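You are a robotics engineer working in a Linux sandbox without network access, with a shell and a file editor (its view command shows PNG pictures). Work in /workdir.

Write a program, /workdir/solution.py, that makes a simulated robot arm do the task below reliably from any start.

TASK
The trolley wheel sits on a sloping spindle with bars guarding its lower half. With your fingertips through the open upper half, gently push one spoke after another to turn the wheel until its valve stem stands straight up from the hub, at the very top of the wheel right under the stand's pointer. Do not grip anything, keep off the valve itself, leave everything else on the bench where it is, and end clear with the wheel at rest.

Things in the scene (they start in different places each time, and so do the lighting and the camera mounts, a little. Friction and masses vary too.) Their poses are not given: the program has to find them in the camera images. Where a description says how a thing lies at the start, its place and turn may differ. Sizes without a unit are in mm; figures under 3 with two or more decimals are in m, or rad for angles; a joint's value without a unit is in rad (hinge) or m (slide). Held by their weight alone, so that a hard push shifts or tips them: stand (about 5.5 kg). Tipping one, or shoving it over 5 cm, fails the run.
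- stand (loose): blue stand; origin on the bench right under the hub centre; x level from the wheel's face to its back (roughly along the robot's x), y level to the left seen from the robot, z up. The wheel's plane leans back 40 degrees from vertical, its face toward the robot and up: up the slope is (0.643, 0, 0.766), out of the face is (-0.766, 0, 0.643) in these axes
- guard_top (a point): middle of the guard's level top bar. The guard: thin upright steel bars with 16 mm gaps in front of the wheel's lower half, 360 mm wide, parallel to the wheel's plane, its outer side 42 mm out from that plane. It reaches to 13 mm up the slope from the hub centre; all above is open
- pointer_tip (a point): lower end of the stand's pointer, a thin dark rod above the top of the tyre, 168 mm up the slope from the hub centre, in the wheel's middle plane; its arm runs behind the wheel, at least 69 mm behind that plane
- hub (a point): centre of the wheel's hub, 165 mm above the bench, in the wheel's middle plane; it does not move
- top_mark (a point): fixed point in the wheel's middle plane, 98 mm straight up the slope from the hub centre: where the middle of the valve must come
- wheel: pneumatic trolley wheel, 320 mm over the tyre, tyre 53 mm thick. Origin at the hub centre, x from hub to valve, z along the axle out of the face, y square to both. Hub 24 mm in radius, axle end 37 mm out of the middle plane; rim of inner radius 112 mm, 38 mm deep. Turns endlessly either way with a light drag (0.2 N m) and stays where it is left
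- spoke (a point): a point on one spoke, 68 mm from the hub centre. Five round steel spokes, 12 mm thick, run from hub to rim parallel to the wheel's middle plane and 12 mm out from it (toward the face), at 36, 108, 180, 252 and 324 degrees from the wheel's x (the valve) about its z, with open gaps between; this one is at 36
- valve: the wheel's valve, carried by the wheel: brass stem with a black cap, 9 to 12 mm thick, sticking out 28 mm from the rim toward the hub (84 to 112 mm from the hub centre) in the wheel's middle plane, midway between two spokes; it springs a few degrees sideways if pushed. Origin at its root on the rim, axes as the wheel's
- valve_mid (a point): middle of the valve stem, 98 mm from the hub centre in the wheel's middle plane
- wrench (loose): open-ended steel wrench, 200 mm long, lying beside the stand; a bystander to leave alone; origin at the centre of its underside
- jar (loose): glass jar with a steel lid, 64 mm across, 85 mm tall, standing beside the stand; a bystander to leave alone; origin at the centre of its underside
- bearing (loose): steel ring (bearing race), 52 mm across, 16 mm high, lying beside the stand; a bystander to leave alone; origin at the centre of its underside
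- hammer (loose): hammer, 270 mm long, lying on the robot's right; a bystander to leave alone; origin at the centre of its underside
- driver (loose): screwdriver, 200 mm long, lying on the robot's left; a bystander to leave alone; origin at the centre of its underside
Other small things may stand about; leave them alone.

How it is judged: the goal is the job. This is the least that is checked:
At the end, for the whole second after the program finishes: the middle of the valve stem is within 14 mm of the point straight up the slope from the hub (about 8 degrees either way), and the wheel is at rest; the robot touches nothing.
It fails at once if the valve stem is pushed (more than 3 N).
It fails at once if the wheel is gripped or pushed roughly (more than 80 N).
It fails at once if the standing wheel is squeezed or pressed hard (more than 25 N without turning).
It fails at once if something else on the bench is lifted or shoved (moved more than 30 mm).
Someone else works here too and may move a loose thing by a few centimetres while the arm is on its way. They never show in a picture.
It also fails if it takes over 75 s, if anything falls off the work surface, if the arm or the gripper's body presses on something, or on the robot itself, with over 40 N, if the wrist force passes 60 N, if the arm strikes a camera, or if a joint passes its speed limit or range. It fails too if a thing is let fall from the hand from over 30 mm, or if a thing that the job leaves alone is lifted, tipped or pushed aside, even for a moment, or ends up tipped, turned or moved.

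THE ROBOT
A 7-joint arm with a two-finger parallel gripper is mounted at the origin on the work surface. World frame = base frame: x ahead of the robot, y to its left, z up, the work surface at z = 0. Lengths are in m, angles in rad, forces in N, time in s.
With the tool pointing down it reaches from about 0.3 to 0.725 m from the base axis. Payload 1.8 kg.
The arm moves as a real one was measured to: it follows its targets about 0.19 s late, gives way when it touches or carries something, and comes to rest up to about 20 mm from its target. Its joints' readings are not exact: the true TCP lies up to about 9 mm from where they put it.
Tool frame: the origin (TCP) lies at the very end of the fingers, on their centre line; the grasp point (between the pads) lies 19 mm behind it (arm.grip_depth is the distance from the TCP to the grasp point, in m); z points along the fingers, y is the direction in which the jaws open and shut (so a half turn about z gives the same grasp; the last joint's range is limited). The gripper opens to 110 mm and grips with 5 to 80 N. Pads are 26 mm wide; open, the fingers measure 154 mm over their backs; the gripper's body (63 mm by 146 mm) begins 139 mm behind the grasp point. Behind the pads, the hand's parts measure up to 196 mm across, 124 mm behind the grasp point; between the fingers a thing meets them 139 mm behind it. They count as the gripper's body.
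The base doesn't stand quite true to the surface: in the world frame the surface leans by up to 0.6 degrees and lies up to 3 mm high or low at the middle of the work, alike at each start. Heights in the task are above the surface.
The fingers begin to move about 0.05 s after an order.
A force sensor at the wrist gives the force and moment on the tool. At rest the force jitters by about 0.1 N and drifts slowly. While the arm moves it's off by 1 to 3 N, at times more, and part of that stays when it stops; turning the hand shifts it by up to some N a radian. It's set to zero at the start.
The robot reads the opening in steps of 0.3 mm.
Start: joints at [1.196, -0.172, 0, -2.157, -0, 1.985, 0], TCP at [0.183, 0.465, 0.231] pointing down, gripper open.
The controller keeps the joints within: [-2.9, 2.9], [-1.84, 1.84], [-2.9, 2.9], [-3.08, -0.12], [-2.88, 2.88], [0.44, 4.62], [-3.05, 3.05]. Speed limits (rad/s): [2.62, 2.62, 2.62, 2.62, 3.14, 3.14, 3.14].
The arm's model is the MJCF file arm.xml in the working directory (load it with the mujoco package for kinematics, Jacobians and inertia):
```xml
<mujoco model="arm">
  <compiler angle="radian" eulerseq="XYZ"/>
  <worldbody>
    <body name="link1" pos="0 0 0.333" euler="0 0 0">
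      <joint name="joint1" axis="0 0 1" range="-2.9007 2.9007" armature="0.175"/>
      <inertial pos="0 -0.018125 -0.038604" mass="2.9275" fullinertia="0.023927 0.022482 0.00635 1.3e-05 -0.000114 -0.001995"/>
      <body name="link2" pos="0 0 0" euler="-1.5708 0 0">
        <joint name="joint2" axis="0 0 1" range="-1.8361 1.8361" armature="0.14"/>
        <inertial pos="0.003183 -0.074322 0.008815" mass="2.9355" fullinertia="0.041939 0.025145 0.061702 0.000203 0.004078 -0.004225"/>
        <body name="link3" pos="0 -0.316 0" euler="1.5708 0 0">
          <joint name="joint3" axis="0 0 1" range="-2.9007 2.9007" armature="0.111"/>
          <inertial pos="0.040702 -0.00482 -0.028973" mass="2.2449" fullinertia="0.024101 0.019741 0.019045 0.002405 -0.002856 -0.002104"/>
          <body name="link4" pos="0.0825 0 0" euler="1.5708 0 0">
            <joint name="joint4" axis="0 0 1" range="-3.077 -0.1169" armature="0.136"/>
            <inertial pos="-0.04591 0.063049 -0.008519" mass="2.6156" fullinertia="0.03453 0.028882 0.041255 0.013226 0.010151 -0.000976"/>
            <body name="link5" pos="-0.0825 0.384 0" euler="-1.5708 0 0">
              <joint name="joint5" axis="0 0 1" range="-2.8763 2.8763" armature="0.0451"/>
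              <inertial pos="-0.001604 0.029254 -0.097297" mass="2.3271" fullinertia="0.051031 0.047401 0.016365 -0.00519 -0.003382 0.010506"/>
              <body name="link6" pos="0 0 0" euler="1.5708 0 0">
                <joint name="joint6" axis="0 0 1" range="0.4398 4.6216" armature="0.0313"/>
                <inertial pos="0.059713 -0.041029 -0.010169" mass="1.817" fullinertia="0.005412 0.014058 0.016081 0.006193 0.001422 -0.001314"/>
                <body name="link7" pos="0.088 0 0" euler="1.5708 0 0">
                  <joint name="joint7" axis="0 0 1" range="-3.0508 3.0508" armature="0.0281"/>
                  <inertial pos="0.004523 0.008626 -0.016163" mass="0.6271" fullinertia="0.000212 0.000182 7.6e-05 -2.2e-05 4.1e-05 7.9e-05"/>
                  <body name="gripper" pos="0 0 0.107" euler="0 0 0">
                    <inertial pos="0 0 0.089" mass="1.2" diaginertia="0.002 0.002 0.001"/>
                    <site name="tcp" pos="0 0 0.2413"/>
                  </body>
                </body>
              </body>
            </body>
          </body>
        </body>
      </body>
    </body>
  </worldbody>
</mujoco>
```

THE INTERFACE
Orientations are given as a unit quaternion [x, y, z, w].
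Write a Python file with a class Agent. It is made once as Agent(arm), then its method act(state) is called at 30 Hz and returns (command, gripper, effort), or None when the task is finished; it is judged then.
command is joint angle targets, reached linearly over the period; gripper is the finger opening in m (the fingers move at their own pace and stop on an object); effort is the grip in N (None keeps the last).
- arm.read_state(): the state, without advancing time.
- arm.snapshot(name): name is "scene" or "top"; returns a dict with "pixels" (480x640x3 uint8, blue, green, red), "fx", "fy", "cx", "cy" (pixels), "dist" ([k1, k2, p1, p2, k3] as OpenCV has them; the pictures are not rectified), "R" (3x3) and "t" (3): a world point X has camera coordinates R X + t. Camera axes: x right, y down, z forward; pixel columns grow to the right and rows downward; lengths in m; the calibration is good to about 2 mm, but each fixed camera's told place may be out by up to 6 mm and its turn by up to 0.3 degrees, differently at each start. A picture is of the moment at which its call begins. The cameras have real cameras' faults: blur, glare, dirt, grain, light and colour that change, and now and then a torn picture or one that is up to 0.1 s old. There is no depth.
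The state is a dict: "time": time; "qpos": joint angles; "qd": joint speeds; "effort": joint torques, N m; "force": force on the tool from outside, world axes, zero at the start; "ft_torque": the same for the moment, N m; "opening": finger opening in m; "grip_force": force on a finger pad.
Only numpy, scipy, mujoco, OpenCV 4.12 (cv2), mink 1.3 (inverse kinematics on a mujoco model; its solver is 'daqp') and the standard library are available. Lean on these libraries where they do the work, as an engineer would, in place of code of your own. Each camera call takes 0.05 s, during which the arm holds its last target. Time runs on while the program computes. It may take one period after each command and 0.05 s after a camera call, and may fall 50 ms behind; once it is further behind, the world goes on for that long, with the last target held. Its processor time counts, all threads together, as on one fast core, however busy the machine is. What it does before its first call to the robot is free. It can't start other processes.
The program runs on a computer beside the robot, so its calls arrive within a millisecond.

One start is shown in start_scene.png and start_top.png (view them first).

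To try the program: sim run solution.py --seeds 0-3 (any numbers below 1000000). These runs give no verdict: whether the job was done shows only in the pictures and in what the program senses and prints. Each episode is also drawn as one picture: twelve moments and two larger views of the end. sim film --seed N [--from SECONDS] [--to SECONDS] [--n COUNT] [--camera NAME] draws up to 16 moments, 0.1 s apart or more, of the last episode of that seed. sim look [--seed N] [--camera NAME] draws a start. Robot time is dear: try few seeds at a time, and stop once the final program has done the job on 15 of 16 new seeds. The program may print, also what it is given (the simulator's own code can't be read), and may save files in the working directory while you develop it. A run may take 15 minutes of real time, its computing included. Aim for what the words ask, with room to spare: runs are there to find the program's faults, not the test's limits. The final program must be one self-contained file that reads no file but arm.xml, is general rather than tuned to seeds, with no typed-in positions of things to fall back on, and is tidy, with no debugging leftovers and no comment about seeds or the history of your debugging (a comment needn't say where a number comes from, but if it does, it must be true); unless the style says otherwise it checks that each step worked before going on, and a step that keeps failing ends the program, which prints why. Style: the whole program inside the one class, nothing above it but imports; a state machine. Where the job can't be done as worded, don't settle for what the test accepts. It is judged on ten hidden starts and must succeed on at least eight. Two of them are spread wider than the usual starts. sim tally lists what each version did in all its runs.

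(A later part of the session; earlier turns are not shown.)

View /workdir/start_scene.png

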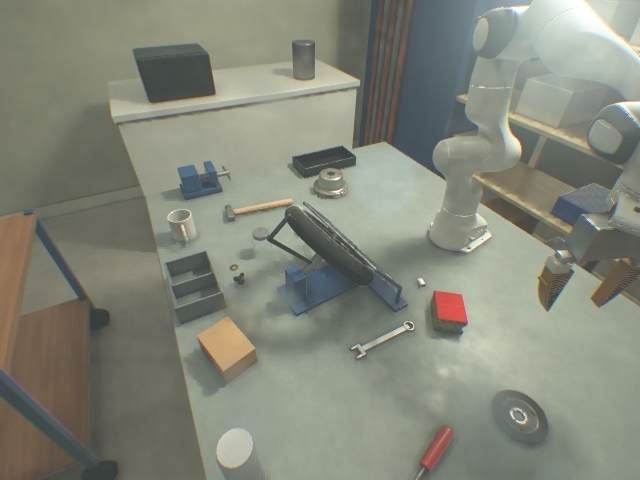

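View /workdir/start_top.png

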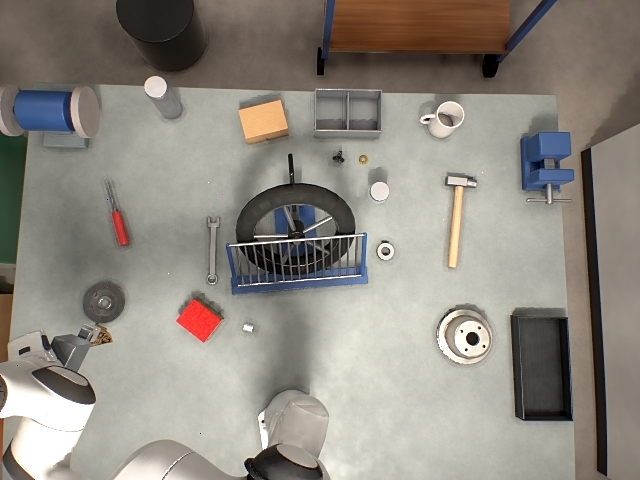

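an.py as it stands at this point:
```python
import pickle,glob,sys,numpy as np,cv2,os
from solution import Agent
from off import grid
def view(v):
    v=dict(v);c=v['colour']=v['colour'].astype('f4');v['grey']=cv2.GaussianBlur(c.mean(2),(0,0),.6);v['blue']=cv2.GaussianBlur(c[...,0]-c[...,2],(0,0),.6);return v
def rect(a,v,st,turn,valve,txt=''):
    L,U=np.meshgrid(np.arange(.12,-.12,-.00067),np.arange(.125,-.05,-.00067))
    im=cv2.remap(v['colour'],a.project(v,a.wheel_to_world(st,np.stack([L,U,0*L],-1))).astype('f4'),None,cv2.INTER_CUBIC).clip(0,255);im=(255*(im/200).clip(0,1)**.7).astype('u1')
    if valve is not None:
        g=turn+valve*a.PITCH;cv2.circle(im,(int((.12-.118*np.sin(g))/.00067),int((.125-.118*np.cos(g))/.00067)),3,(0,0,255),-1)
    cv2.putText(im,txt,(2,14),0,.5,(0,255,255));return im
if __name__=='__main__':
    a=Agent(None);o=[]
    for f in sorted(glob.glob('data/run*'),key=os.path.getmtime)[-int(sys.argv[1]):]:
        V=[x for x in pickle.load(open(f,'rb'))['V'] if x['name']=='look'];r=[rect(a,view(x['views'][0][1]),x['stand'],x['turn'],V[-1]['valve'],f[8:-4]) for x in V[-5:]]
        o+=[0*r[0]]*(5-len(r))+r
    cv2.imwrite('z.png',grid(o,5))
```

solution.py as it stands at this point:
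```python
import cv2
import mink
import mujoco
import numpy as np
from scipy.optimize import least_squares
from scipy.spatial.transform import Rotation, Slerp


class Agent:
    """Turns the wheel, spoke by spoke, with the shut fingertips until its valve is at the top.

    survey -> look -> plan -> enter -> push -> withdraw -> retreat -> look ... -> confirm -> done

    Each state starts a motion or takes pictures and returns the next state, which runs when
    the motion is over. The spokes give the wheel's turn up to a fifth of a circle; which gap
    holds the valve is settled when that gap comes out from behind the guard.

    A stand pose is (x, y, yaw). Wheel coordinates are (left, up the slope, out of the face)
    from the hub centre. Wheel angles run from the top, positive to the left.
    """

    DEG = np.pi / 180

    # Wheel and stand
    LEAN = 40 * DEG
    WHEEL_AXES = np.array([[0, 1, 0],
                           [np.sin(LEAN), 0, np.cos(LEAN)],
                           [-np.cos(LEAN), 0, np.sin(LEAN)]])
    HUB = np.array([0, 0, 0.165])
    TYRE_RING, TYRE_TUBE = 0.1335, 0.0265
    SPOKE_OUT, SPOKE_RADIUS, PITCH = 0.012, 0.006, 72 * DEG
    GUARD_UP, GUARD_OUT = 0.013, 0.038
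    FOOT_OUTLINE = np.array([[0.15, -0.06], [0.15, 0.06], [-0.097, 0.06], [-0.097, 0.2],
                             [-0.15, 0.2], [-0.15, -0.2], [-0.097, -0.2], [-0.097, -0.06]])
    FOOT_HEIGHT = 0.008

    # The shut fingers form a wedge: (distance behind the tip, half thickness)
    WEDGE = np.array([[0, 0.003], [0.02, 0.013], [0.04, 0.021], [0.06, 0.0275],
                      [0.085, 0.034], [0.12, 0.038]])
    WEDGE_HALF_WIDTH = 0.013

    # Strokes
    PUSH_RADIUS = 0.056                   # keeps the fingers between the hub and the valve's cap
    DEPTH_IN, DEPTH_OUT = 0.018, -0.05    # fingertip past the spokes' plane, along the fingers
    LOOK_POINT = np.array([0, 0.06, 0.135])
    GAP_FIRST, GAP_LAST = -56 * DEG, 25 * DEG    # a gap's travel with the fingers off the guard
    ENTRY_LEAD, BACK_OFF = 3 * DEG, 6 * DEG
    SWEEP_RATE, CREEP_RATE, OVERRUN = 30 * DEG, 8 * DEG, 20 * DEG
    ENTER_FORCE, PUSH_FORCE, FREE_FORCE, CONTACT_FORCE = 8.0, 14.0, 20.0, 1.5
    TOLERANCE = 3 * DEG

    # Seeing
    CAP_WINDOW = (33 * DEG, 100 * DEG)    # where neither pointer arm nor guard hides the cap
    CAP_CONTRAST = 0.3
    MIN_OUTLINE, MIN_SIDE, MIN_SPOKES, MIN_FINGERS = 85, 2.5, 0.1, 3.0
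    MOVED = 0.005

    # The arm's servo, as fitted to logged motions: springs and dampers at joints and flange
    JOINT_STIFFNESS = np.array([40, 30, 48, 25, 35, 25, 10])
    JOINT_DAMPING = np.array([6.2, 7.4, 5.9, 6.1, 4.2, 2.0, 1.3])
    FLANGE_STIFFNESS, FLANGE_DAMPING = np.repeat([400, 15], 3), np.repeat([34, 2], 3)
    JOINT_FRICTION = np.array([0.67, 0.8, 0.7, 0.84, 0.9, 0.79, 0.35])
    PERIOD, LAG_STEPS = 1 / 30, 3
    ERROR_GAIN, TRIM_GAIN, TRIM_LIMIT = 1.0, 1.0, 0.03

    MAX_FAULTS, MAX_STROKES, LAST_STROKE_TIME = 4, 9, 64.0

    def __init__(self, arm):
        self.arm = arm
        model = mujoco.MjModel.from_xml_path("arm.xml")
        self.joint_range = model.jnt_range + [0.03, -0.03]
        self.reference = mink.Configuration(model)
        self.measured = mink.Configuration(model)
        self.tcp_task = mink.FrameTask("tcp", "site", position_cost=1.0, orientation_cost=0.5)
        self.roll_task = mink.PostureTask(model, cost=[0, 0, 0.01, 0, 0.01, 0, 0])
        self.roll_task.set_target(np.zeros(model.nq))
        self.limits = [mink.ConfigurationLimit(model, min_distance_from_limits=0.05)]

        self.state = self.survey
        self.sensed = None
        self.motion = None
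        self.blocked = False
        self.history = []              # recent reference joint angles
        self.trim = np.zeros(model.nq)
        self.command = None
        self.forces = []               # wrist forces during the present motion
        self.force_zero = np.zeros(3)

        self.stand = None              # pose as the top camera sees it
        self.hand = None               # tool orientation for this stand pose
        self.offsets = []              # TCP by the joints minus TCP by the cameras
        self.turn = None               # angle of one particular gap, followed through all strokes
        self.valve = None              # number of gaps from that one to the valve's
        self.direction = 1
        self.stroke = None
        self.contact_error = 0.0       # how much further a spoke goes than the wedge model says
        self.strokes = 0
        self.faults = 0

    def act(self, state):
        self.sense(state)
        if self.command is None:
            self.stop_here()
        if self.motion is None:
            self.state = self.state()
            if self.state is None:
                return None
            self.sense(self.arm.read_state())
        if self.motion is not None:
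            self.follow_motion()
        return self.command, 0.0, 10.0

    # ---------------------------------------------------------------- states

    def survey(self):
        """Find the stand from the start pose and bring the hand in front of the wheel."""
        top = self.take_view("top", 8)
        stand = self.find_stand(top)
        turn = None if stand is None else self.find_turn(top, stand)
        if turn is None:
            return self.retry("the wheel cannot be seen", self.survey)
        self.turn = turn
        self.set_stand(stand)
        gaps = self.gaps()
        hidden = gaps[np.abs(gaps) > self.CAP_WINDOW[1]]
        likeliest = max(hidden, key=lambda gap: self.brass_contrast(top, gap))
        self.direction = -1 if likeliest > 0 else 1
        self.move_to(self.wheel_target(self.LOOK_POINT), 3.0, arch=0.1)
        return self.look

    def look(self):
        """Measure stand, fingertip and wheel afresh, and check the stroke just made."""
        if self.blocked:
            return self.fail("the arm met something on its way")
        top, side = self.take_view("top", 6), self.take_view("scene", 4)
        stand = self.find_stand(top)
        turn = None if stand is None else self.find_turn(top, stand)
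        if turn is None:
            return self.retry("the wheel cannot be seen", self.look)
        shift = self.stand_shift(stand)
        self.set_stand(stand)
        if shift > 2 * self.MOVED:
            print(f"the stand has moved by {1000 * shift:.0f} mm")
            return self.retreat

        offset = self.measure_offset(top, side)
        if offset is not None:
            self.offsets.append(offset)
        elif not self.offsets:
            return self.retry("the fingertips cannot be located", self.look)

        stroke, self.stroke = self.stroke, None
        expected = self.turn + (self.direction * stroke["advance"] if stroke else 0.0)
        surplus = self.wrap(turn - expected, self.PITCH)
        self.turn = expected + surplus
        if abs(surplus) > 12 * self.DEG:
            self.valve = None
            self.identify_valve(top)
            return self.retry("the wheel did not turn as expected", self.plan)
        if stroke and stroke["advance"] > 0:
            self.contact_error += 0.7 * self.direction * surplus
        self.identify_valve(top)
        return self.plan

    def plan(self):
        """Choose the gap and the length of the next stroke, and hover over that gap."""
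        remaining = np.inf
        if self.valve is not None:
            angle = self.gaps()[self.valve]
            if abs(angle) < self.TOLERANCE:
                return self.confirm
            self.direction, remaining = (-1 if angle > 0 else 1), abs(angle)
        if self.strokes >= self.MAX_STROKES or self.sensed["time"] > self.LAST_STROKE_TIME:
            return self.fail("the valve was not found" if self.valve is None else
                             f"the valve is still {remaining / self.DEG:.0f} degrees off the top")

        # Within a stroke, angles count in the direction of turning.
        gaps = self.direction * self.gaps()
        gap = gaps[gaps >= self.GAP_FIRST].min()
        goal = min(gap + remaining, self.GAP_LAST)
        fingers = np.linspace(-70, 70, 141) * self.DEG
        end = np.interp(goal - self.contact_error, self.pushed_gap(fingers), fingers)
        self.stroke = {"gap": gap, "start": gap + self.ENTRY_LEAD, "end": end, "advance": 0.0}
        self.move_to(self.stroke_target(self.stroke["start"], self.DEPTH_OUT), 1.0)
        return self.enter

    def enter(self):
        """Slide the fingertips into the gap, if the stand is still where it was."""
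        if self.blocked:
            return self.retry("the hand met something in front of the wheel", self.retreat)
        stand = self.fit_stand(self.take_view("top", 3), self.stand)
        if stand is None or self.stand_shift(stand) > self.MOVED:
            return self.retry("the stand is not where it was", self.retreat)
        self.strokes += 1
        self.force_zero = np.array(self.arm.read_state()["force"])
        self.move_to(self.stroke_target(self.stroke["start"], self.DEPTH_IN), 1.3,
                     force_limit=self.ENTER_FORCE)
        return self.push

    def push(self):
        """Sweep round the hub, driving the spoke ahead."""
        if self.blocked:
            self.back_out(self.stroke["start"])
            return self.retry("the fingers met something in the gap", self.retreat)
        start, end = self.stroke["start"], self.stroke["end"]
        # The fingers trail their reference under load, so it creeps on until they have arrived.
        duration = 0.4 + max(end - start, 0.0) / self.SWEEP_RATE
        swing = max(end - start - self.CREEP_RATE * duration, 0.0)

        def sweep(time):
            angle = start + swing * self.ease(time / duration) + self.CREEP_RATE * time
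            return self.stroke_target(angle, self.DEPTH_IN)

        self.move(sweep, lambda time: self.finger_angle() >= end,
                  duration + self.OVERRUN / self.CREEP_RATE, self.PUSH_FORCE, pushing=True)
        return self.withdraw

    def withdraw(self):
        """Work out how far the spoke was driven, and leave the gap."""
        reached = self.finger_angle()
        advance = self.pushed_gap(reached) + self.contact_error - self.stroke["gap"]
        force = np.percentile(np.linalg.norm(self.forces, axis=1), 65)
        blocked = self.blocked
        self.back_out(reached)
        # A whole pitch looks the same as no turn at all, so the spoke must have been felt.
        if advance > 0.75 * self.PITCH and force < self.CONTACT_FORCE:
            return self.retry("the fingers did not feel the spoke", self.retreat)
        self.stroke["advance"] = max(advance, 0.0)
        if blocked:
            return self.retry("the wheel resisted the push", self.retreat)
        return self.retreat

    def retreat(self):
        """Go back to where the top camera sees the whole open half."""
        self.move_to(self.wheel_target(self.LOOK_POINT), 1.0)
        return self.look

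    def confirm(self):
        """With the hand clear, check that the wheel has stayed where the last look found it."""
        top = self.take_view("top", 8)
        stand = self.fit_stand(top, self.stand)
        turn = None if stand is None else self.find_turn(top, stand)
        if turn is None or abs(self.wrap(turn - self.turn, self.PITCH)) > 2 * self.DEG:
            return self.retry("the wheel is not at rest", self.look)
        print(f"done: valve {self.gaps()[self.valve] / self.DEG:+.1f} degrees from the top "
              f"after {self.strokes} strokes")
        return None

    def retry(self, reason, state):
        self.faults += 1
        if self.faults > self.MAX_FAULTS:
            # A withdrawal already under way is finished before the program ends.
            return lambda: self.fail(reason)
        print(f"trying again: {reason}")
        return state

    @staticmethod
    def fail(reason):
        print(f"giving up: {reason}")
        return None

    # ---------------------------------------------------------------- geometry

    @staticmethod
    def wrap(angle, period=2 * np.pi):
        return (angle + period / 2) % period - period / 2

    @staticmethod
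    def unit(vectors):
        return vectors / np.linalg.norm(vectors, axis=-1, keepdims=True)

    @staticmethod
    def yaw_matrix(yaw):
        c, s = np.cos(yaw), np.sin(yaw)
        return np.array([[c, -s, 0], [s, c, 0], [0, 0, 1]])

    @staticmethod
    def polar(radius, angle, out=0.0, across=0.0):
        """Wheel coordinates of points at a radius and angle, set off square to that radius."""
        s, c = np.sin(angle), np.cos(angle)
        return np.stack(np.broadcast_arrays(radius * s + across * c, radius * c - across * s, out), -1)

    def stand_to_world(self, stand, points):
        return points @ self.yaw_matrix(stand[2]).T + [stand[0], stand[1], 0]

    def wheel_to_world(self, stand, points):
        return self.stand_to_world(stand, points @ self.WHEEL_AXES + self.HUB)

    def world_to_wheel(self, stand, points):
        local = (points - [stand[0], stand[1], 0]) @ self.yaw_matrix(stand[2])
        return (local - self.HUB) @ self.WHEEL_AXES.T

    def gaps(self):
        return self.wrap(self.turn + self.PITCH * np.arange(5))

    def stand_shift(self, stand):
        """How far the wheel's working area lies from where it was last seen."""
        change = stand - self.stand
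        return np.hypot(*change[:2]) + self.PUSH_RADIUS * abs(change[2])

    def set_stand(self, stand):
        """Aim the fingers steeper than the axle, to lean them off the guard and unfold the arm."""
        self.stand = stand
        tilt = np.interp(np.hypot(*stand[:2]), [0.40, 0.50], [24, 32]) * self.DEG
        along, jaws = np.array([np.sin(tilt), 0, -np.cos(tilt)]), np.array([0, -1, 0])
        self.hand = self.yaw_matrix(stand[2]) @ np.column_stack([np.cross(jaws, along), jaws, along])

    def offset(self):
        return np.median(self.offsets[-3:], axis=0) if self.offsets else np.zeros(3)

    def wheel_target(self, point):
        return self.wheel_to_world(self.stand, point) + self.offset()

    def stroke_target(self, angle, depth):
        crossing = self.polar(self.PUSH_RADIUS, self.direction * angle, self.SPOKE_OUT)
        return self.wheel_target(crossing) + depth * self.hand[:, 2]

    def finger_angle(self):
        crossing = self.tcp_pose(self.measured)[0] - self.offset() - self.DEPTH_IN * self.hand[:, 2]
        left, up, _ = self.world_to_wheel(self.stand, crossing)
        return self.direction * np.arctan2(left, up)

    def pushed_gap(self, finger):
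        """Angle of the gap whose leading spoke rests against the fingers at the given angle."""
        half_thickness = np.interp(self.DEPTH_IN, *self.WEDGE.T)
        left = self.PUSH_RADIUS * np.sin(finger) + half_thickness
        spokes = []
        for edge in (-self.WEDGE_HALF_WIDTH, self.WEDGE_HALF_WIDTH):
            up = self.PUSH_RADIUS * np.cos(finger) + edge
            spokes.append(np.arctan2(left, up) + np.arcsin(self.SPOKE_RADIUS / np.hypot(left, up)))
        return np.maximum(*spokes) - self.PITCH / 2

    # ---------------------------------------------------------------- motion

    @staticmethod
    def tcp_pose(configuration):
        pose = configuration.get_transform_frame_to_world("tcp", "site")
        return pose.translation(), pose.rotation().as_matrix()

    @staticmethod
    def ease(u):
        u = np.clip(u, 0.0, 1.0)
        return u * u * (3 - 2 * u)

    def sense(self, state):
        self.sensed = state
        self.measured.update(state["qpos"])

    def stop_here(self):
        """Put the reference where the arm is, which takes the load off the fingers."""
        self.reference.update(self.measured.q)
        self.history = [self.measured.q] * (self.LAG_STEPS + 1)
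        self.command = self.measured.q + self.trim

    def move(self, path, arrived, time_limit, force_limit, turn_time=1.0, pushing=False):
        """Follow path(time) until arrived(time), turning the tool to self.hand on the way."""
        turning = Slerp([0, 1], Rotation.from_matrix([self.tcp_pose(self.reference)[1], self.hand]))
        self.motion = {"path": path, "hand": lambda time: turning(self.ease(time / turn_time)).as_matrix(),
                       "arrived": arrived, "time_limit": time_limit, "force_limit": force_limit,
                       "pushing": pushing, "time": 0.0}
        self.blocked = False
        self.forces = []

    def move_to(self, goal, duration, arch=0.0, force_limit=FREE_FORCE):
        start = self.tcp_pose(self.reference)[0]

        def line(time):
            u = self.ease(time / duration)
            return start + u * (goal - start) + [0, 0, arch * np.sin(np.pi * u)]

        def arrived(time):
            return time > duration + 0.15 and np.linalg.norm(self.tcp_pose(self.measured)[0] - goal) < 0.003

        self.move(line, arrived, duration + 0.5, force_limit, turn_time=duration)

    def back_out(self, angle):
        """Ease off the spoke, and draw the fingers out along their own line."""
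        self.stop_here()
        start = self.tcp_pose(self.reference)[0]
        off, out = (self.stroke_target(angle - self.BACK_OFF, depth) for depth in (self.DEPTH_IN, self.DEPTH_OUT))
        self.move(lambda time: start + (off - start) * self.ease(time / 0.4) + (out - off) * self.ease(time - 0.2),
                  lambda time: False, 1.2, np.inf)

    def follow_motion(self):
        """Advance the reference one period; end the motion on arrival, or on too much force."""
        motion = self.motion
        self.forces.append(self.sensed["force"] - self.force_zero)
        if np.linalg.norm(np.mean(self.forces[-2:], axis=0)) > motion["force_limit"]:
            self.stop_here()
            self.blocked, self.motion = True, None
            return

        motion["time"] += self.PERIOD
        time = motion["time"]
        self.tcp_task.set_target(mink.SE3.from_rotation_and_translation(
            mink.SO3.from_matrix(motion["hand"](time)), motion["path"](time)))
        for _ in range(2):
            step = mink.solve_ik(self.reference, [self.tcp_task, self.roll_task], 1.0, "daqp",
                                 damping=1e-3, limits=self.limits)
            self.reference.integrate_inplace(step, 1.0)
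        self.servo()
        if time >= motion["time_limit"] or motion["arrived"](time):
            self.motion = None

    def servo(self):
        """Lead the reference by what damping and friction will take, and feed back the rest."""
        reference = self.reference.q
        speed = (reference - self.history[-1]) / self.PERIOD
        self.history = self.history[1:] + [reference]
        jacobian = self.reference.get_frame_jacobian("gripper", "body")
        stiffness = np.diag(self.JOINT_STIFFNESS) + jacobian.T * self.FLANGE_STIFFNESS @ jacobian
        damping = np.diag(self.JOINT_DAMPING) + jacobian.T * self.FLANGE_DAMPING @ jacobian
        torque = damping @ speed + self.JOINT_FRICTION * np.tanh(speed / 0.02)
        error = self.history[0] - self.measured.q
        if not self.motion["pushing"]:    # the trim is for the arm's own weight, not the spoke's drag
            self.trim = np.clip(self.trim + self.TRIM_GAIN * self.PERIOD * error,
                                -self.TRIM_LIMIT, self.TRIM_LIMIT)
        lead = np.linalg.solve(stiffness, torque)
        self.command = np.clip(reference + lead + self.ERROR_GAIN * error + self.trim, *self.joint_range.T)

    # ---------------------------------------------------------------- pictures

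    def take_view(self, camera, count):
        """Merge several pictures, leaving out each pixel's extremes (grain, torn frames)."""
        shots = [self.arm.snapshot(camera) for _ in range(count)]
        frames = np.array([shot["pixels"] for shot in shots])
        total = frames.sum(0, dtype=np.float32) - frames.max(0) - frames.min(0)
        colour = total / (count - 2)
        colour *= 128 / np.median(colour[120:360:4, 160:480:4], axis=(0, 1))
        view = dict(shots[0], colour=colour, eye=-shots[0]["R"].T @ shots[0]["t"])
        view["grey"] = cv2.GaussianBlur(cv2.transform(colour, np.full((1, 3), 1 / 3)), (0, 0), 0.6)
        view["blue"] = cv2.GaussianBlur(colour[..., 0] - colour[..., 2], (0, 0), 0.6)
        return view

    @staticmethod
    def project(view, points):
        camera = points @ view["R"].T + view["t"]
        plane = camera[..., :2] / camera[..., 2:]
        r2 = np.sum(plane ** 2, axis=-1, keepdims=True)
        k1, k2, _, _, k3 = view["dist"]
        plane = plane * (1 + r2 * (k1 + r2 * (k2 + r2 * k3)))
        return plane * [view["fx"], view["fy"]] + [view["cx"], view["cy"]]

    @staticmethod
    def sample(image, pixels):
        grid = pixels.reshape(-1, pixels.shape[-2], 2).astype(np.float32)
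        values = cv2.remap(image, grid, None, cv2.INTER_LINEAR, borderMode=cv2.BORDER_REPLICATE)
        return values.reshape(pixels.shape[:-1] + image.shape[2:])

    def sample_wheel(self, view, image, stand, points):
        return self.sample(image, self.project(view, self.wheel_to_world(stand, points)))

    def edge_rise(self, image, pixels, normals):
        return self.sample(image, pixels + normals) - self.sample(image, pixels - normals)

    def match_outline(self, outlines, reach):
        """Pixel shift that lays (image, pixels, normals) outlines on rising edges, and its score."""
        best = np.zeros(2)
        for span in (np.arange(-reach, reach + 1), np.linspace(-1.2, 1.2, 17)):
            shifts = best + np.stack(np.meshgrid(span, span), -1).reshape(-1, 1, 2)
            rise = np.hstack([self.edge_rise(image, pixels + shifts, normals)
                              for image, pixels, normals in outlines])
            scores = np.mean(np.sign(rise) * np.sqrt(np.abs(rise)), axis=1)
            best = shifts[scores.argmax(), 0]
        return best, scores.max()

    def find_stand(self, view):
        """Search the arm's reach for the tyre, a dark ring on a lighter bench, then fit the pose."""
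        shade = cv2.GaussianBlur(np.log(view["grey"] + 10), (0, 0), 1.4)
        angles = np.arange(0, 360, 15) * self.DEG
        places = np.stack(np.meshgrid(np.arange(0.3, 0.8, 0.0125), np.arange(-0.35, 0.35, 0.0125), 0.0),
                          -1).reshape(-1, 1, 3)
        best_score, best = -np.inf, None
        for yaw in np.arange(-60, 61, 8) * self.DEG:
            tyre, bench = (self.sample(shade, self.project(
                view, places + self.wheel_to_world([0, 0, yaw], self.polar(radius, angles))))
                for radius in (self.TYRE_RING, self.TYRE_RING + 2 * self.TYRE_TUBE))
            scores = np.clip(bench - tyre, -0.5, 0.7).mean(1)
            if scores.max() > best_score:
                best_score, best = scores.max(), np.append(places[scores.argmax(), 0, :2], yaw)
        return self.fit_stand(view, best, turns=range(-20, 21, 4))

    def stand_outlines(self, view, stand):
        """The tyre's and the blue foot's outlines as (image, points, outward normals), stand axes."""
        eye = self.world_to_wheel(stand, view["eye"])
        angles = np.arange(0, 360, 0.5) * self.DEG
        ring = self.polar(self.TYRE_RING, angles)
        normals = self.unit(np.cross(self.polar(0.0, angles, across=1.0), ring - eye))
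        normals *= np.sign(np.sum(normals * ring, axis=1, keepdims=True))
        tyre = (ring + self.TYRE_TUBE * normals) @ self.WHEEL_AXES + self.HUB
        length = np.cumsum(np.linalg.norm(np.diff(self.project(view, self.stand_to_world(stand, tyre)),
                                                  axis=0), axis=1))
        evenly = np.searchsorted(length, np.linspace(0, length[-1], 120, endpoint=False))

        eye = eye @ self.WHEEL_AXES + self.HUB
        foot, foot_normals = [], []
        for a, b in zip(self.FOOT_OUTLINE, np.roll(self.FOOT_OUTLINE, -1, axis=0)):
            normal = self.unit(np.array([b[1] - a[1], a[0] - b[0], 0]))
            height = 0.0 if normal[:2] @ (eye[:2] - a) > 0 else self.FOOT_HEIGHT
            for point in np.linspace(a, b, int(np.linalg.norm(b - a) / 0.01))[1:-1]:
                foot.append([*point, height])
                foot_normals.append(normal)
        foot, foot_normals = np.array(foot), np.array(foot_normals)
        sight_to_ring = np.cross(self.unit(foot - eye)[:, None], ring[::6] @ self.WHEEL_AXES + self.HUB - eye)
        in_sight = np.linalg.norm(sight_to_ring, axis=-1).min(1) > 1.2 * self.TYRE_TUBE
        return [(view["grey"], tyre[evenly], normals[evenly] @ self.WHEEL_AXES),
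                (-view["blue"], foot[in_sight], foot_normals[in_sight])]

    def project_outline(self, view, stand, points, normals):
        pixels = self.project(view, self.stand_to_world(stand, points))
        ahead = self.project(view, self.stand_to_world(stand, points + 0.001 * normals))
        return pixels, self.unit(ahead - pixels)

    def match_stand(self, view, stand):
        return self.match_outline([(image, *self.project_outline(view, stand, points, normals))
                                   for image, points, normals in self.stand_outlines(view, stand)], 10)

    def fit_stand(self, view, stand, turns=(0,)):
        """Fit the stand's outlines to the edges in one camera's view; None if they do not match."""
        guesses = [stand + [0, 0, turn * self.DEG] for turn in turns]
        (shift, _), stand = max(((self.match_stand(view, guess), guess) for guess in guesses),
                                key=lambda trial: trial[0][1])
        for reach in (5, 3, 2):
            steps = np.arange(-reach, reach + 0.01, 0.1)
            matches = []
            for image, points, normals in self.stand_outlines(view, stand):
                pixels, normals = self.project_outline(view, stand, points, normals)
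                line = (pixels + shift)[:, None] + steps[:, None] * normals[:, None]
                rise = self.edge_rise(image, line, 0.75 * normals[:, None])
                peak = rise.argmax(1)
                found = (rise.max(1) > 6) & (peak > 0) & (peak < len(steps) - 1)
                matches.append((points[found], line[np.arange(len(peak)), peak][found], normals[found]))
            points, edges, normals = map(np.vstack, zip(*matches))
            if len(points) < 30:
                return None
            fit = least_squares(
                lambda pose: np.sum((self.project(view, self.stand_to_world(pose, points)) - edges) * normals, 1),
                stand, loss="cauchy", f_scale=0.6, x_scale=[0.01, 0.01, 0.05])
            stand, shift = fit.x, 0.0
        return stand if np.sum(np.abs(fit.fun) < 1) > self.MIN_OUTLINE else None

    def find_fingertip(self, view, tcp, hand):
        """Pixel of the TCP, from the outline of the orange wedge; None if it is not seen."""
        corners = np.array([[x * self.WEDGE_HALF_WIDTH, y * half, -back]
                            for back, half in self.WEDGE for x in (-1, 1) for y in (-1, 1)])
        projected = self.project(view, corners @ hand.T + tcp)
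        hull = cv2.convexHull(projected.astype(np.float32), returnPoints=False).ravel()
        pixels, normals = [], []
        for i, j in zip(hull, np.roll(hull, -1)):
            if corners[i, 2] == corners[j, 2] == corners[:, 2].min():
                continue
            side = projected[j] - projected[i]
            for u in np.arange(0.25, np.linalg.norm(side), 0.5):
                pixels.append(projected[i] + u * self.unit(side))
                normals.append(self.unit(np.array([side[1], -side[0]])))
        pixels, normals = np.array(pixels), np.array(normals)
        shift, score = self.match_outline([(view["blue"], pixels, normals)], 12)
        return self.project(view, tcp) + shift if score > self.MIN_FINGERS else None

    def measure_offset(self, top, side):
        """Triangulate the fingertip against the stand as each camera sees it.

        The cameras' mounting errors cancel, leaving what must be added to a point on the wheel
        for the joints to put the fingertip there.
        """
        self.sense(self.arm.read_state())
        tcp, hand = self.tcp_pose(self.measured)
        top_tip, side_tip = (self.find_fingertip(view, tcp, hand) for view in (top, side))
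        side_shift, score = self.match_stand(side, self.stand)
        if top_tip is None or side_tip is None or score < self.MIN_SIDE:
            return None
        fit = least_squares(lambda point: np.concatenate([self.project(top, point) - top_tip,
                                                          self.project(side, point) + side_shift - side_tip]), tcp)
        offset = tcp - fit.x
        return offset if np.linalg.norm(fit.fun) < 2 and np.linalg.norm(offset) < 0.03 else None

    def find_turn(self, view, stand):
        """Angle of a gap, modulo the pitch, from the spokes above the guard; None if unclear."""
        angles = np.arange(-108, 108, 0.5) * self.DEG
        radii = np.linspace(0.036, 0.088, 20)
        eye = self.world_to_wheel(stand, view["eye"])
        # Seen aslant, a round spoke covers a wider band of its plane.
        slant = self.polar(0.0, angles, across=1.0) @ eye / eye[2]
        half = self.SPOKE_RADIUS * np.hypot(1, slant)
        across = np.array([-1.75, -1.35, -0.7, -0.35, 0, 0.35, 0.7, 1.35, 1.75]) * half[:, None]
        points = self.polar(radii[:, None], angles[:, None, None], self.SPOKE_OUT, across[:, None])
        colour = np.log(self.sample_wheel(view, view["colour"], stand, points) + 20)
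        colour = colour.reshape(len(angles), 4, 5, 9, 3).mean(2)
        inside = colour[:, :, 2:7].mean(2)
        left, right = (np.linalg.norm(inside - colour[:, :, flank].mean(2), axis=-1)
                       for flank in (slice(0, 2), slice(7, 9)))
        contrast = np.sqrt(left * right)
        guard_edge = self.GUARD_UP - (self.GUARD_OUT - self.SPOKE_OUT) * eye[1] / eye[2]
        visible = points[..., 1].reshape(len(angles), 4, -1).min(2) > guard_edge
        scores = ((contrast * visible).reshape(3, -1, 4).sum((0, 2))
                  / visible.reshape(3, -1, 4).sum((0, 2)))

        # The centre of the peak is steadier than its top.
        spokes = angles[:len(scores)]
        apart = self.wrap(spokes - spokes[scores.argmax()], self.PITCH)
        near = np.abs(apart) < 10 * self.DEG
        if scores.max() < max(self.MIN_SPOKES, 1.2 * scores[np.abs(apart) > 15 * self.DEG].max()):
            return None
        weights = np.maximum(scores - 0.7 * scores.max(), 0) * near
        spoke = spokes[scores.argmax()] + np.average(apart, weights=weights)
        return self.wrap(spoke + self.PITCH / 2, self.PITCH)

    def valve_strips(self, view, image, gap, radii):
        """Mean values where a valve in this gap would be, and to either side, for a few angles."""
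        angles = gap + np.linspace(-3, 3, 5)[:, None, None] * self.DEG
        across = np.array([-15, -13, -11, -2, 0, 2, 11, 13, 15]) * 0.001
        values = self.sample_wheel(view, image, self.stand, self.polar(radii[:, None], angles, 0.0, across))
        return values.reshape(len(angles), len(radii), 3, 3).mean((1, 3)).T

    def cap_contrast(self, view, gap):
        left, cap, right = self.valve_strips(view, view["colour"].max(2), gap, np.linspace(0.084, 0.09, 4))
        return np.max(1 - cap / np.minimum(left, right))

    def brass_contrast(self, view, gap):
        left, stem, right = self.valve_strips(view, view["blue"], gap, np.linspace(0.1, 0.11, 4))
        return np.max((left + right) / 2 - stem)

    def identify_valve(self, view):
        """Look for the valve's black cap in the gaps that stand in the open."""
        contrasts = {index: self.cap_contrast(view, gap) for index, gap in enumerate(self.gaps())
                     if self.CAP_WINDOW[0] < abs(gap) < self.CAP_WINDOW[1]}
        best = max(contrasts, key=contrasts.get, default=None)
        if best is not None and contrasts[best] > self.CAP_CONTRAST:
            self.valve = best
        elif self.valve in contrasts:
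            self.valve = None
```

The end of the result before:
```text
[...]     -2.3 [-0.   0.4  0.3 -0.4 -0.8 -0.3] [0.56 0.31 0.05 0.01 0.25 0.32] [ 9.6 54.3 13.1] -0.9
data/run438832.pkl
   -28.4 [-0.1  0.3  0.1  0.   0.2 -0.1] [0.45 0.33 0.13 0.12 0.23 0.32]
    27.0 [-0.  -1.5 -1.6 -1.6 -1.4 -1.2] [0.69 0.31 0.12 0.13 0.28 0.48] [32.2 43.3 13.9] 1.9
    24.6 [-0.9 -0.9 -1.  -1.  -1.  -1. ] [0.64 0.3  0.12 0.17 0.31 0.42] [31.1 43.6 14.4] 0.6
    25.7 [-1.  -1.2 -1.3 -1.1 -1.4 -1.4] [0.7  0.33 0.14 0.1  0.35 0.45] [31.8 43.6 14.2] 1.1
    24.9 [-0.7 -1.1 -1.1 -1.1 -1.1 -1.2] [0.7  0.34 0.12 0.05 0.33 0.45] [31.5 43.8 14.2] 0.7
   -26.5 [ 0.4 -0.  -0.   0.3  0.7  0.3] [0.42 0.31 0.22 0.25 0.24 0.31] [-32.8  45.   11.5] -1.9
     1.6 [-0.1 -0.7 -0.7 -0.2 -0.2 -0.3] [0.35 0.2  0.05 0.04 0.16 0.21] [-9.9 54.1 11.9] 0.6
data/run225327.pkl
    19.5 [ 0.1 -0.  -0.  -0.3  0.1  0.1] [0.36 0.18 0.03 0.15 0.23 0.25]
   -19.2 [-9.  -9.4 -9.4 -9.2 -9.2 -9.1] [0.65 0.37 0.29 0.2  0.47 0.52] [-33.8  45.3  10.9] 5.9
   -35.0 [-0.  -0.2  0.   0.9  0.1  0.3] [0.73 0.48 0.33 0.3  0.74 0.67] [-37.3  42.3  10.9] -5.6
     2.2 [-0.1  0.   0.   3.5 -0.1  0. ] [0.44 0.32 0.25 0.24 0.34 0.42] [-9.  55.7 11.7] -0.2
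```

```bash
cd /workdir; python - <<'E'
s=open('solution.py').read()
def rep(a,b):
    global s
    assert a in s,a; s=s.replace(a,b)
def between(a,b,new):
    global s
    i=s.index(a);j=s.index(b,i);s=s[:i]+new+s[j:]
between('        angles = np.arange(-108','    def valve_strips','''        angles = np.arange(-108, 108, 0.5) * self.DEG
        radii = np.linspace(0.036, 0.096, 25)
        eye = self.world_to_wheel(stand, view["eye"])
        slant = eye[:2] / eye[2]
        # Seen aslant, a round spoke covers a wider band of its plane.
        half = self.SPOKE_RADIUS * np.hypot(1, self.polar(0.0, angles, across=1.0)[:, :2] @ slant)
        across = np.array([-2, -1.5, -1.25, -0.75, 0.75, 1.25, 1.5, 2]) * half[:, None]
        points = self.polar(radii[:, None], angles[:, None, None], self.SPOKE_OUT, across[:, None])
        colour = np.log(self.sample_wheel(view, view["colour"], stand, points) + 20)

        # In each of five lengths, a spoke shows as two edges with calm ground on either side.
        colour = colour.reshape(len(angles), 5, 5, 4, 2, 3).mean(2)
        steps = np.linalg.norm(colour[..., 1, :] - colour[..., 0, :], axis=-1)
        contrast = np.sqrt(steps[..., 1] * steps[..., 2]) - 0.35 * (steps[..., 0] + steps[..., 3])
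        past_guard = points[..., 1] > self.GUARD_UP - (self.GUARD_OUT - self.SPOKE_OUT) * slant[1]
        past_rim = np.linalg.norm(points[..., :2] + (self.RIM_OUT - self.SPOKE_OUT) * slant,
                                  axis=-1) < self.RIM_RADIUS - 0.004
        visible = (past_guard & past_rim).reshape(len(angles), 5, -1).all(2)
        scores = (contrast * visible).reshape(3, -1, 5).sum((0, 2)) / visible.reshape(3, -1, 5).sum((0, 2))

        best = angles[scores.argmax()]
        apart = self.wrap(angles[:len(scores)] - best, self.PITCH)
        far = np.abs(apart) > 12 * self.DEG
        if scores.max() < max(self.MIN_SPOKES, 1.4 * scores[far].max()):
            return None
        spoke = best + np.average(apart, weights=np.maximum(scores - 0.75 * scores.max(), 0) * ~far)
        return self.wrap(spoke + self.PITCH / 2, self.PITCH)

''')
rep('    SPOKE_OUT, SPOKE_RADIUS','    RIM_RADIUS, RIM_OUT = 0.112, 0.019\n    SPOKE_OUT, SPOKE_RADIUS')
rep('85, 2.5, 0.1, 3.0','85, 2.5, 0.04, 3.0')
between('        half_thickness = np.interp','    # ------','''        left = self.PUSH_RADIUS * np.sin(finger) + self.CONTACT_CORNER[0]
        up = self.PUSH_RADIUS * np.cos(finger) - self.CONTACT_CORNER[1]
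        return np.arctan2(left, up) + np.arcsin(self.SPOKE_RADIUS / np.hypot(left, up)) - self.PITCH / 2

''')
rep('    WEDGE_HALF_WIDTH = 0.013\n','    WEDGE_HALF_WIDTH = 0.013\n    CONTACT_CORNER = (0.0085, 0.016)      # (ahead, down the slope), fitted to measured strokes\n')
rep('fingers = np.linspace(-70, 70, 141)','fingers = np.linspace(-50, 50, 101)')
rep('self.contact_error += 0.7 * self.direction * surplus','self.contact_error += 0.5 * self.direction * surplus')
open('solution.py','w').write(s)
E
cat > an3.py <<'E'
from an import *
np.set_printoptions(precision=2,suppress=True,linewidth=190)
a=Agent(None);D=np.pi/180
def feats(v,gap):
    ang=gap+np.linspace(-4,4,5)[:,None,None]*D;rad=np.linspace(.083,.097,8);ac=np.array([-14,-12,-10,-3,0,3,10,12,14])*1e-3
    c=a.sample_wheel(v,v['colour'],a.stand,a.polar(rad[:,None],ang,0.,ac)).reshape(5,8,3,3,3)
    l,r=c[:,:,0].mean(2),c[:,:,2].mean(2);m=c[:,:,1]
    lo,hi=np.minimum(l,r)[:,:,None],np.maximum(l,r)[:,:,None]
    dev=np.abs(np.log((m+10)/(np.clip(m,lo,hi)+10)))
    y=lambda x:(x[...,2]+x[...,1]-2*x[...,0])/2
    yel=(y(m).mean(2)-np.maximum(y(l),y(r)))
    yl=lambda x:np.log((x[...,2]+10)/(x[...,0]+10))
    return np.array([a.cap_contrast(v,gap),dev.max(3)[:,:6].mean((1,2)).max(),dev.mean(3).mean((1,2)).max(),yel[:,4:].mean(1).max(),(yl(m).mean(2)-np.maximum(yl(l),yl(r)))[:,3:].mean(1).max()])
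if __name__=='__main__':
  P=[];Ng=[]
  for f in sorted(glob.glob('data/run*'),key=os.path.getmtime):
    d=pickle.load(open(f,'rb'));V=[x for x in d['V'] if x['name']=='look']
    for i,x in enumerate(V):
        v=view(x['views'][0][1]);a.set_stand(x['stand']);t=a.find_turn(v,a.stand);a.turn=x['turn']+a.wrap(t-x['turn'],a.PITCH)
        for k,g in enumerate(a.gaps()):
            if 20*D<abs(g)<102*D:
                (P if k==V[-1]['valve'] else Ng).append(np.r_[int(f[8:-4])/1e3,g/D,feats(v,g)])
  P,Ng=np.array(P),np.array(Ng);print(P);print(len(Ng));print(Ng[np.argsort(-Ng[:,3])[:16]]);print(Ng[abs(Ng[:,1])>33].max(0),Ng[abs(Ng[:,1])<33].max(0))
E
python an3.py
```

```text
[[297.39 -44.82   0.49   0.57   0.31  13.42   0.17]
 [ 86.26  46.49   0.58   0.8    0.66   4.71   0.05]
 [404.67 -46.42   0.74   1.18   1.15   5.76   0.2 ]
 [191.51  45.96   0.88   1.94   1.7    5.09   0.27]
 [155.78 -46.28   0.35   0.4    0.25   8.01   0.12]
 [438.83 -48.32   0.17   0.28   0.21  10.71   0.24]
 [438.83  24.41   0.52   0.69   0.6   24.14   0.22]
 [438.83  95.8    0.55   0.92   0.99   8.48   0.26]
 [438.83  45.49   0.74   1.42   1.14  11.72   0.32]
 [225.33  36.97   0.83   1.87   1.62   4.67   0.36]]
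74
[[ 225.33  -28.61    0.3     0.53    0.3    -0.67   -0.31]
 [ 155.78 -100.68    0.04    0.4     0.37   -0.25    0.01]
 [ 438.83 -100.3    -0.02    0.29    0.27   -0.16   -0.01]
 [  86.26   20.42    0.03    0.24    0.14    3.26   -0.03]
 [ 225.33 -100.61    0.05    0.2     0.19    1.89    0.02]
 [ 155.78  100.64    0.05    0.2     0.2     0.18    0.01]
 [ 297.39   99.18    0.03    0.18    0.2    -0.32    0.  ]
 [ 155.78  -28.68   -0.03    0.17    0.07   -3.29   -0.12]
 [ 438.83  -98.51    0.02    0.16    0.16    0.64    0.01]
 [ 297.39  -41.18    0.19    0.14    0.05   -3.64   -0.06]
 [ 225.33  -35.03   -0.13    0.13    0.07   -2.19   -0.03]
 [  86.26 -100.7     0.01    0.13    0.12   -0.51   -0.  ]
 [ 155.78   25.72    0.11    0.11    0.05   -0.41   -0.  ]
 [  86.26  -25.51   -0.18    0.11    0.07  -15.78   -0.25]
 [ 438.83  -28.3    -0.25    0.1     0.06  -12.18   -0.21]
 [ 297.39   27.18    0.12    0.1     0.06   -3.36   -0.08]]
[438.83 100.64   0.19   0.4    0.37   1.89   0.02] [438.83  30.82   0.3    0.53   0.3    3.26  -0.  ]
```

```bash
cd /workdir; python - <<'E'
s=open('solution.py').read()
def rep(a,b):
    global s
    assert a in s,a; s=s.replace(a,b)
def between(a,b,new):
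    global s
    i=s.index(a);j=s.index(b,i) if b else len(s);s=s[:i]+new+s[j:]
between('    def valve_strips',None,'''    def valve_strips(self, view, image, gap, radii):
        """Mean values left of, on and right of a valve in this gap, for a few nearby angles."""
        angles = gap + np.linspace(-4, 4, 5)[:, None, None] * self.DEG
        across = np.array([14, 12, 10, 2.5, 0, -2.5, -10, -12, -14]) * 0.001
        points = self.polar(np.linspace(*radii, 4)[:, None], angles, 0.0, across)
        return self.sample_wheel(view, image, self.stand, points).reshape(5, 4, 3, 3).mean((1, 3)).T

    def cap_score(self, view, gap):
        """How much darker the place of the black cap is than both its sides."""
        left, cap, right = self.valve_strips(view, view["value"], gap, self.CAP_RADII)
        return max(np.max(1 - cap / np.maximum(np.minimum(left, right), 1)), 0.0)

    def brass_score(self, view, gap, radii):
        """How much yellower the place of the stem is than both its sides."""
        left, stem, right = self.valve_strips(view, view["yellow"], gap, radii)
        return np.max(stem - np.maximum(left, right)) / self.BRASS_TINT

    def guess_direction(self, view):
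        """Shorter way up for the gap behind the guard that looks most like the valve's."""
        hidden = [gap for gap in self.gaps() if abs(gap) > self.GUARD_ANGLE]
        likeliest = max(hidden, key=lambda gap: self.cap_score(view, gap)
                        + self.brass_score(view, gap, self.ROOT_RADII))
        return -1 if likeliest > 0 else 1

    def identify_valve(self, view):
        """Add up, gap by gap, the signs of the valve in the gaps that stand in the open."""
        for index, gap in enumerate(self.gaps()):
            if not self.SPINDLE_ANGLE < abs(gap) < self.GUARD_ANGLE:
                continue
            score = self.brass_score(view, gap, self.NECK_RADII) - self.VALVE_SCORE
            if abs(gap) > self.POINTER_ANGLE:
                self.evidence[index] += score + self.cap_score(view, gap)
            else:    # the pointer's dark arm could pass for the cap here
                self.evidence[index] += max(score, 0.0)
        self.valve = int(self.evidence.argmax()) if self.evidence.max() > 0 else None
''')
between('    # Seeing','    MOVED','''    # Seeing
    SPINDLE_ANGLE, POINTER_ANGLE, GUARD_ANGLE = 21 * DEG, 33 * DEG, 100 * DEG
    CAP_RADII, NECK_RADII, ROOT_RADII = (0.084, 0.09), (0.091, 0.097), (0.1, 0.11)
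    BRASS_TINT, VALVE_SCORE = 20.0, 0.38
    MIN_EDGE_POINTS, MIN_SIDE_SCORE, MIN_SPOKE_SCORE, MIN_FINGER_SCORE = 85, 2.5, 0.04, 3.0
''')
for a,b in [('MIN_OUTLINE','MIN_EDGE_POINTS'),('MIN_SIDE:','MIN_SIDE_SCORE:'),('MIN_SPOKES','MIN_SPOKE_SCORE'),('MIN_FINGERS','MIN_FINGER_SCORE')]: rep(a,b)
between('        gaps = self.gaps()\n        hidden','        self.move_to(self.wheel_target(self.LOOK','        self.direction = self.guess_direction(top)\n')
rep('''        return view

''','''        view["yellow"] = (colour[..., 1] + colour[..., 2]) / 2 - colour[..., 0]
        view["value"] = np.maximum(np.maximum(colour[..., 0], colour[..., 1]), colour[..., 2])
        return view

''')
rep("        self.direction = 1\n","        self.evidence = np.zeros(5)    # for the valve being in each gap\n        self.direction = 1\n")
rep('''            self.valve = None
            self.identify_valve(top)''','''            self.evidence[:] = 0
            self.identify_valve(top)''')
rep('cannot be seen", self.look)','cannot be seen", self.retreat)')
rep('cannot be located", self.look)','cannot be located", self.retreat)')
rep('''open half."""
        self.move_to(self.wheel_target(self.LOOK_POINT), 1.0)''','''open half; each fault shifts the spot."""
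        aside = np.array([0.035 * np.sin(2 * self.faults), 0, 0])
        self.move_to(self.wheel_target(self.LOOK_POINT + aside), 1.0)''')
rep('4, 9, 64.0','4, 9, 62.0')
rep('    GUARD_UP, GUARD_OUT','    GUARD_UP, GUARD_OUT')
open('solution.py','w').write(s)
s=open('wrap.txt').read()
rep("('grey','blue','pixels')","('grey','blue','pixels','yellow','value')")
rep("v=dict(s.last[0][1]);v['colour']=v['colour'].astype('f4')","v=s.tv")
rep("return v\n","\n        if c=='top': s.tv=v\n        return v\n")
rep("round(float(s.cap_contrast(v,g)),2)","(round(float(s.cap_score(v,g)),2),round(float(s.brass_score(v,g,s.NECK_RADII)),2))")
rep(".55<abs(g)<1.8",".36<abs(g)<1.75")
open('wrap.txt','w').write(s)
s=open('an.py').read()
rep(";return v",";v['yellow']=(c[...,1]+c[...,2])/2-c[...,0];v['value']=c.max(2);return v")
open('an.py','w').write(s)
E
cat > an4.py <<'E'
from an import *
import solution,re
np.set_printoptions(precision=2,suppress=True,linewidth=190)
src=open('solution.py').read().replace('        return stand if np.sum','        self.n=np.sum(np.abs(fit.fun) < 1)\n        return stand if np.sum').replace('        far = np.abs(apart) > 12 * self.DEG\n','        far = np.abs(apart) > 12 * self.DEG;self.sp=(scores.max(),scores[far].max()/scores.max())\n').replace('        return self.project(view, tcp) + shift','        self.fs.append(score)\n        return self.project(view, tcp) + shift').replace('        offset = tcp - fit.x\n','        offset = tcp - fit.x;self.fs+=[score,np.linalg.norm(fit.fun)]\n')
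ns={};exec(src,ns);D=np.pi/180
for f in sorted(glob.glob('data/run*'),key=os.path.getmtime)[-int(sys.argv[1]):]:
    V=pickle.load(open(f,'rb'))['V'];n=[];sp=[];P=[];Ng=[];fs=[]
    for x in V:
        class Arm: read_state=staticmethod(lambda:dict(qpos=x['q']))
        a=ns['Agent'](Arm);a.set_stand(x['stand']);v=view(x['views'][0][1]);a.fit_stand(v,a.stand);n.append(a.n);a.turn=x['turn']
        if x['name']=='survey': g=(a.guess_direction(v),round(a.gaps()[V[-1]['valve']]/D))
        if x['name']=='look':
            a.turn+=a.wrap(a.find_turn(v,a.stand)-a.turn,a.PITCH);sp.append(a.sp);a.fs=[];a.measure_offset(v,view(x['views'][1][1]));fs.append(a.fs)
            for k,gp in enumerate(a.gaps()):
                if 21*D<abs(gp)<100*D: (P if k==V[-1]['valve'] else Ng).append(a.brass_score(v,gp,a.NECK_RADII)+a.cap_score(v,gp)*(abs(gp)>33*D))
    print(f[8:-4],'edge',min(n),'spoke %.2f %.2f'%(np.min(sp,0)[0],np.max(sp,0)[1]),'fing/side/res',np.min(fs,0)[:3],np.max(fs,0)[3].round(2),'pos',np.array(P),'neg %.2f'%max(Ng),'hint',g)
E
python an4.py 7; cat solution.py wrap.txt > dev.py;  sim run dev.py --seeds 10-13 | grep -v drawn
```

```text
297394 edge 126 spoke 0.40 0.16 fing/side/res [3.46 3.63 4.06] 0.99 pos [1.11] neg 0.02 hint (1, -155)
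86262 edge 116 spoke 0.37 0.19 fing/side/res [4.82 4.8  4.15] 0.27 pos [0.83] neg 0.09 hint (-1, 164)
404667 edge 118 spoke 0.24 0.43 fing/side/res [4.43 4.18 4.44] 0.41 pos [1.] neg 0.08 hint (1, -142)
191515 edge 129 spoke 0.51 0.12 fing/side/res [5.46 5.19 4.89] 0.59 pos [1.16] neg 0.05 hint (-1, 148)
155775 edge 127 spoke 0.34 0.18 fing/side/res [4.15 3.7  4.84] 1.41 pos [0.74] neg 0.07 hint (1, -172)
438832 edge 134 spoke 0.41 0.22 fing/side/res [5.14 4.89 3.42] 0.75 pos [0.62 1.26 0.95 1.39] neg 0.09 hint (1, -172)
225327 edge 122 spoke 0.45 0.33 fing/side/res [4.28 4.5  3.46] 0.47 pos [1.05] neg 0.04 hint (-1, 164)
seed 10: ran (36.13 s, 0.75 s of it while the program computed)
  peaks (forces smoothed over 0.04 s; joint_speed as a share of its limit): {'wrist_N': 7.51, 'joint_speed': 0.33}
  printed:
    3.8 [ 558.  -140.7  -24.9] off [ 1.9 -3.6  9.9] 1 gaps [ -34.2   37.8  109.8 -178.2 -106.2] v None ce 0.0 cap {-34: (0.07, -0.06), 37: (0.0, -0.24)}
    13.8 [ 558.  -140.8  -24.9] off [ 1.8 -4.6  8.9] 2 gaps [ -95.2  -23.2   48.8  120.8 -167.2] v None ce -1.1 cap {-95: (0.16, 0.01), -23: (0.0, -0.35), 48: (0.0, 0.0)}
    24.2 [ 558.1 -140.8  -25. ] off [ 1.5 -5.   9.1] 3 gaps [-168.7  -96.7  -24.7   47.3  119.3] v 3 ce -1.4 cap {-96: (0.18, -0.0), -24: (0.02, -0.64), 47: (0.41, 0.71)}
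    33.7 [ 558.  -140.9  -24.9] off [ 2.1 -4.   9.2] 4 gaps [ 142. -146.  -74.   -2.   70.] v 3 ce -0.8 cap {-73: (0.0, -0.0), 70: (0.06, -0.01)}
    done: valve -2.0 degrees from the top after 3 strokes
    data/run486765.pkl
seed 11: ran (34.85 s, 0.8 s of it while the program computed)
  peaks (forces smoothed over 0.04 s; joint_speed as a share of its limit): {'wrist_N': 8.39, 'joint_speed': 0.24}
  printed:
    3.8 [489.3  94.2   1.3] off [8.3 0.4 5.5] 1 gaps [   7.8   79.8  151.8 -136.2  -64.2] v None ce 0.0 cap {79: (0.0, 0.02), -64: (0.02, -0.01)}
    13.0 [489.1  94.3   1.3] off [ 8.6 -0.9  5.2] 2 gaps [ -27.3   44.7  116.7 -171.3  -99.3] v None ce 0.9 cap {-27: (0.0, -0.15), 44: (0.02, 0.01), -99: (0.04, 0.0)}
    23.1 [489.2  94.1   1.4] off [ 8.6 -0.9  4.7] 3 gaps [ -98.8  -26.7   45.3  117.3 -170.8] v 2 ce 1.6 cap {-98: (0.04, 0.0), -26: (0.0, -0.09), 45: (0.46, 0.16)}
    32.4 [489.5  93.9   1.2] off [9.1 0.  6.9] 4 gaps [-145.   -72.9   -0.9   71.1  143.1] v 2 ce 1.9 cap {-72: (0.0, -0.01), 71: (0.0, -0.02)}
    done: valve -0.9 degrees from the top after 3 strokes
    data/run64716.pkl
seed 12: ran (35.19 s, 0.88 s of it while the program computed)
  peaks (forces smoothed over 0.04 s; joint_speed as a share of its limit): {'wrist_N': 8.46, 'joint_speed': 0.21}
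  printed:
    3.8 [573.7 117.6  -1.7] off [ 2.1 -3.3  6.6] 1 gaps [  23.2   95.2  167.3 -120.8  -48.8] v None ce 0.0 cap {23: (0.06, -0.03), 95: (0.06, -0.0), -48: (0.03, -0.38)}
    13.2 [573.6 117.7  -1.6] off [ 1.9 -4.9  6.4] 2 gaps [ -25.9   46.1  118.1 -169.9  -97.9] v None ce 0.2 cap {-25: (0.11, -0.51), 46: (0.0, -0.02), -97: (0.04, 0.0)}
    23.4 [573.8 117.7  -1.7] off [ 2.  -4.8  6. ] 3 gaps [ -97.9  -25.9   46.1  118.1 -169.9] v 2 ce 0.4 cap {-97: (0.04, 0.03), -25: (0.09, -0.43), 46: (0.42, 0.41)}
    32.7 [573.7 117.7  -1.7] off [ 2.2 -4.7  7.9] 4 gaps [-146.5  -74.5   -2.5   69.5  141.5] v 2 ce 1.4 cap {-74: (0.0, -0.0), 69: (0.0, -0.03)}
    done: valve -2.5 degrees from the top after 3 strokes
    data/run331364.pkl
seed 13: ran (34.3 s, 0.78 s of it while the program computed)
  peaks (forces smoothed over 0.04 s; joint_speed as a share of its limit): {'wrist_N': 7.47, 'joint_speed': 0.23}
  printed:
    3.8 [498.8  99.7   5.4] off [-6.7 -6.9  8.5] 1 gaps [   2.2   74.2  146.2 -141.8  -69.8] v None ce 0.0 cap {74: (0.0, 0.03), -69: (0.0, 0.03)}
    12.4 [498.7  99.7   5.3] off [-6.9 -7.7  8. ] 2 gaps [ -24.1   47.9  119.9 -168.1  -96.1] v None ce -0.7 cap {-24: (0.0, -0.09), 47: (0.0, 0.01), -96: (0.02, 0.02)}
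    22.6 [498.8  99.6   5.4] off [-6.7 -7.7  8.2] 3 gaps [ -97.7  -25.7   46.3  118.3 -169.8] v 2 ce -0.5 cap {-97: (0.06, 0.05), -25: (0.0, -0.13), 46: (0.79, 0.15)}
    31.9 [498.9  99.3   5.4] off [-6.5 -7.1  8.6] 4 gaps [-145.3  -73.3   -1.3   70.7  142.7] v 2 ce -0.1 cap {-73: (0.0, -0.0), 70: (0.0, 0.01)}
    done: valve -1.3 degrees from the top after 3 strokes
    data/run114273.pkl
4 run
```

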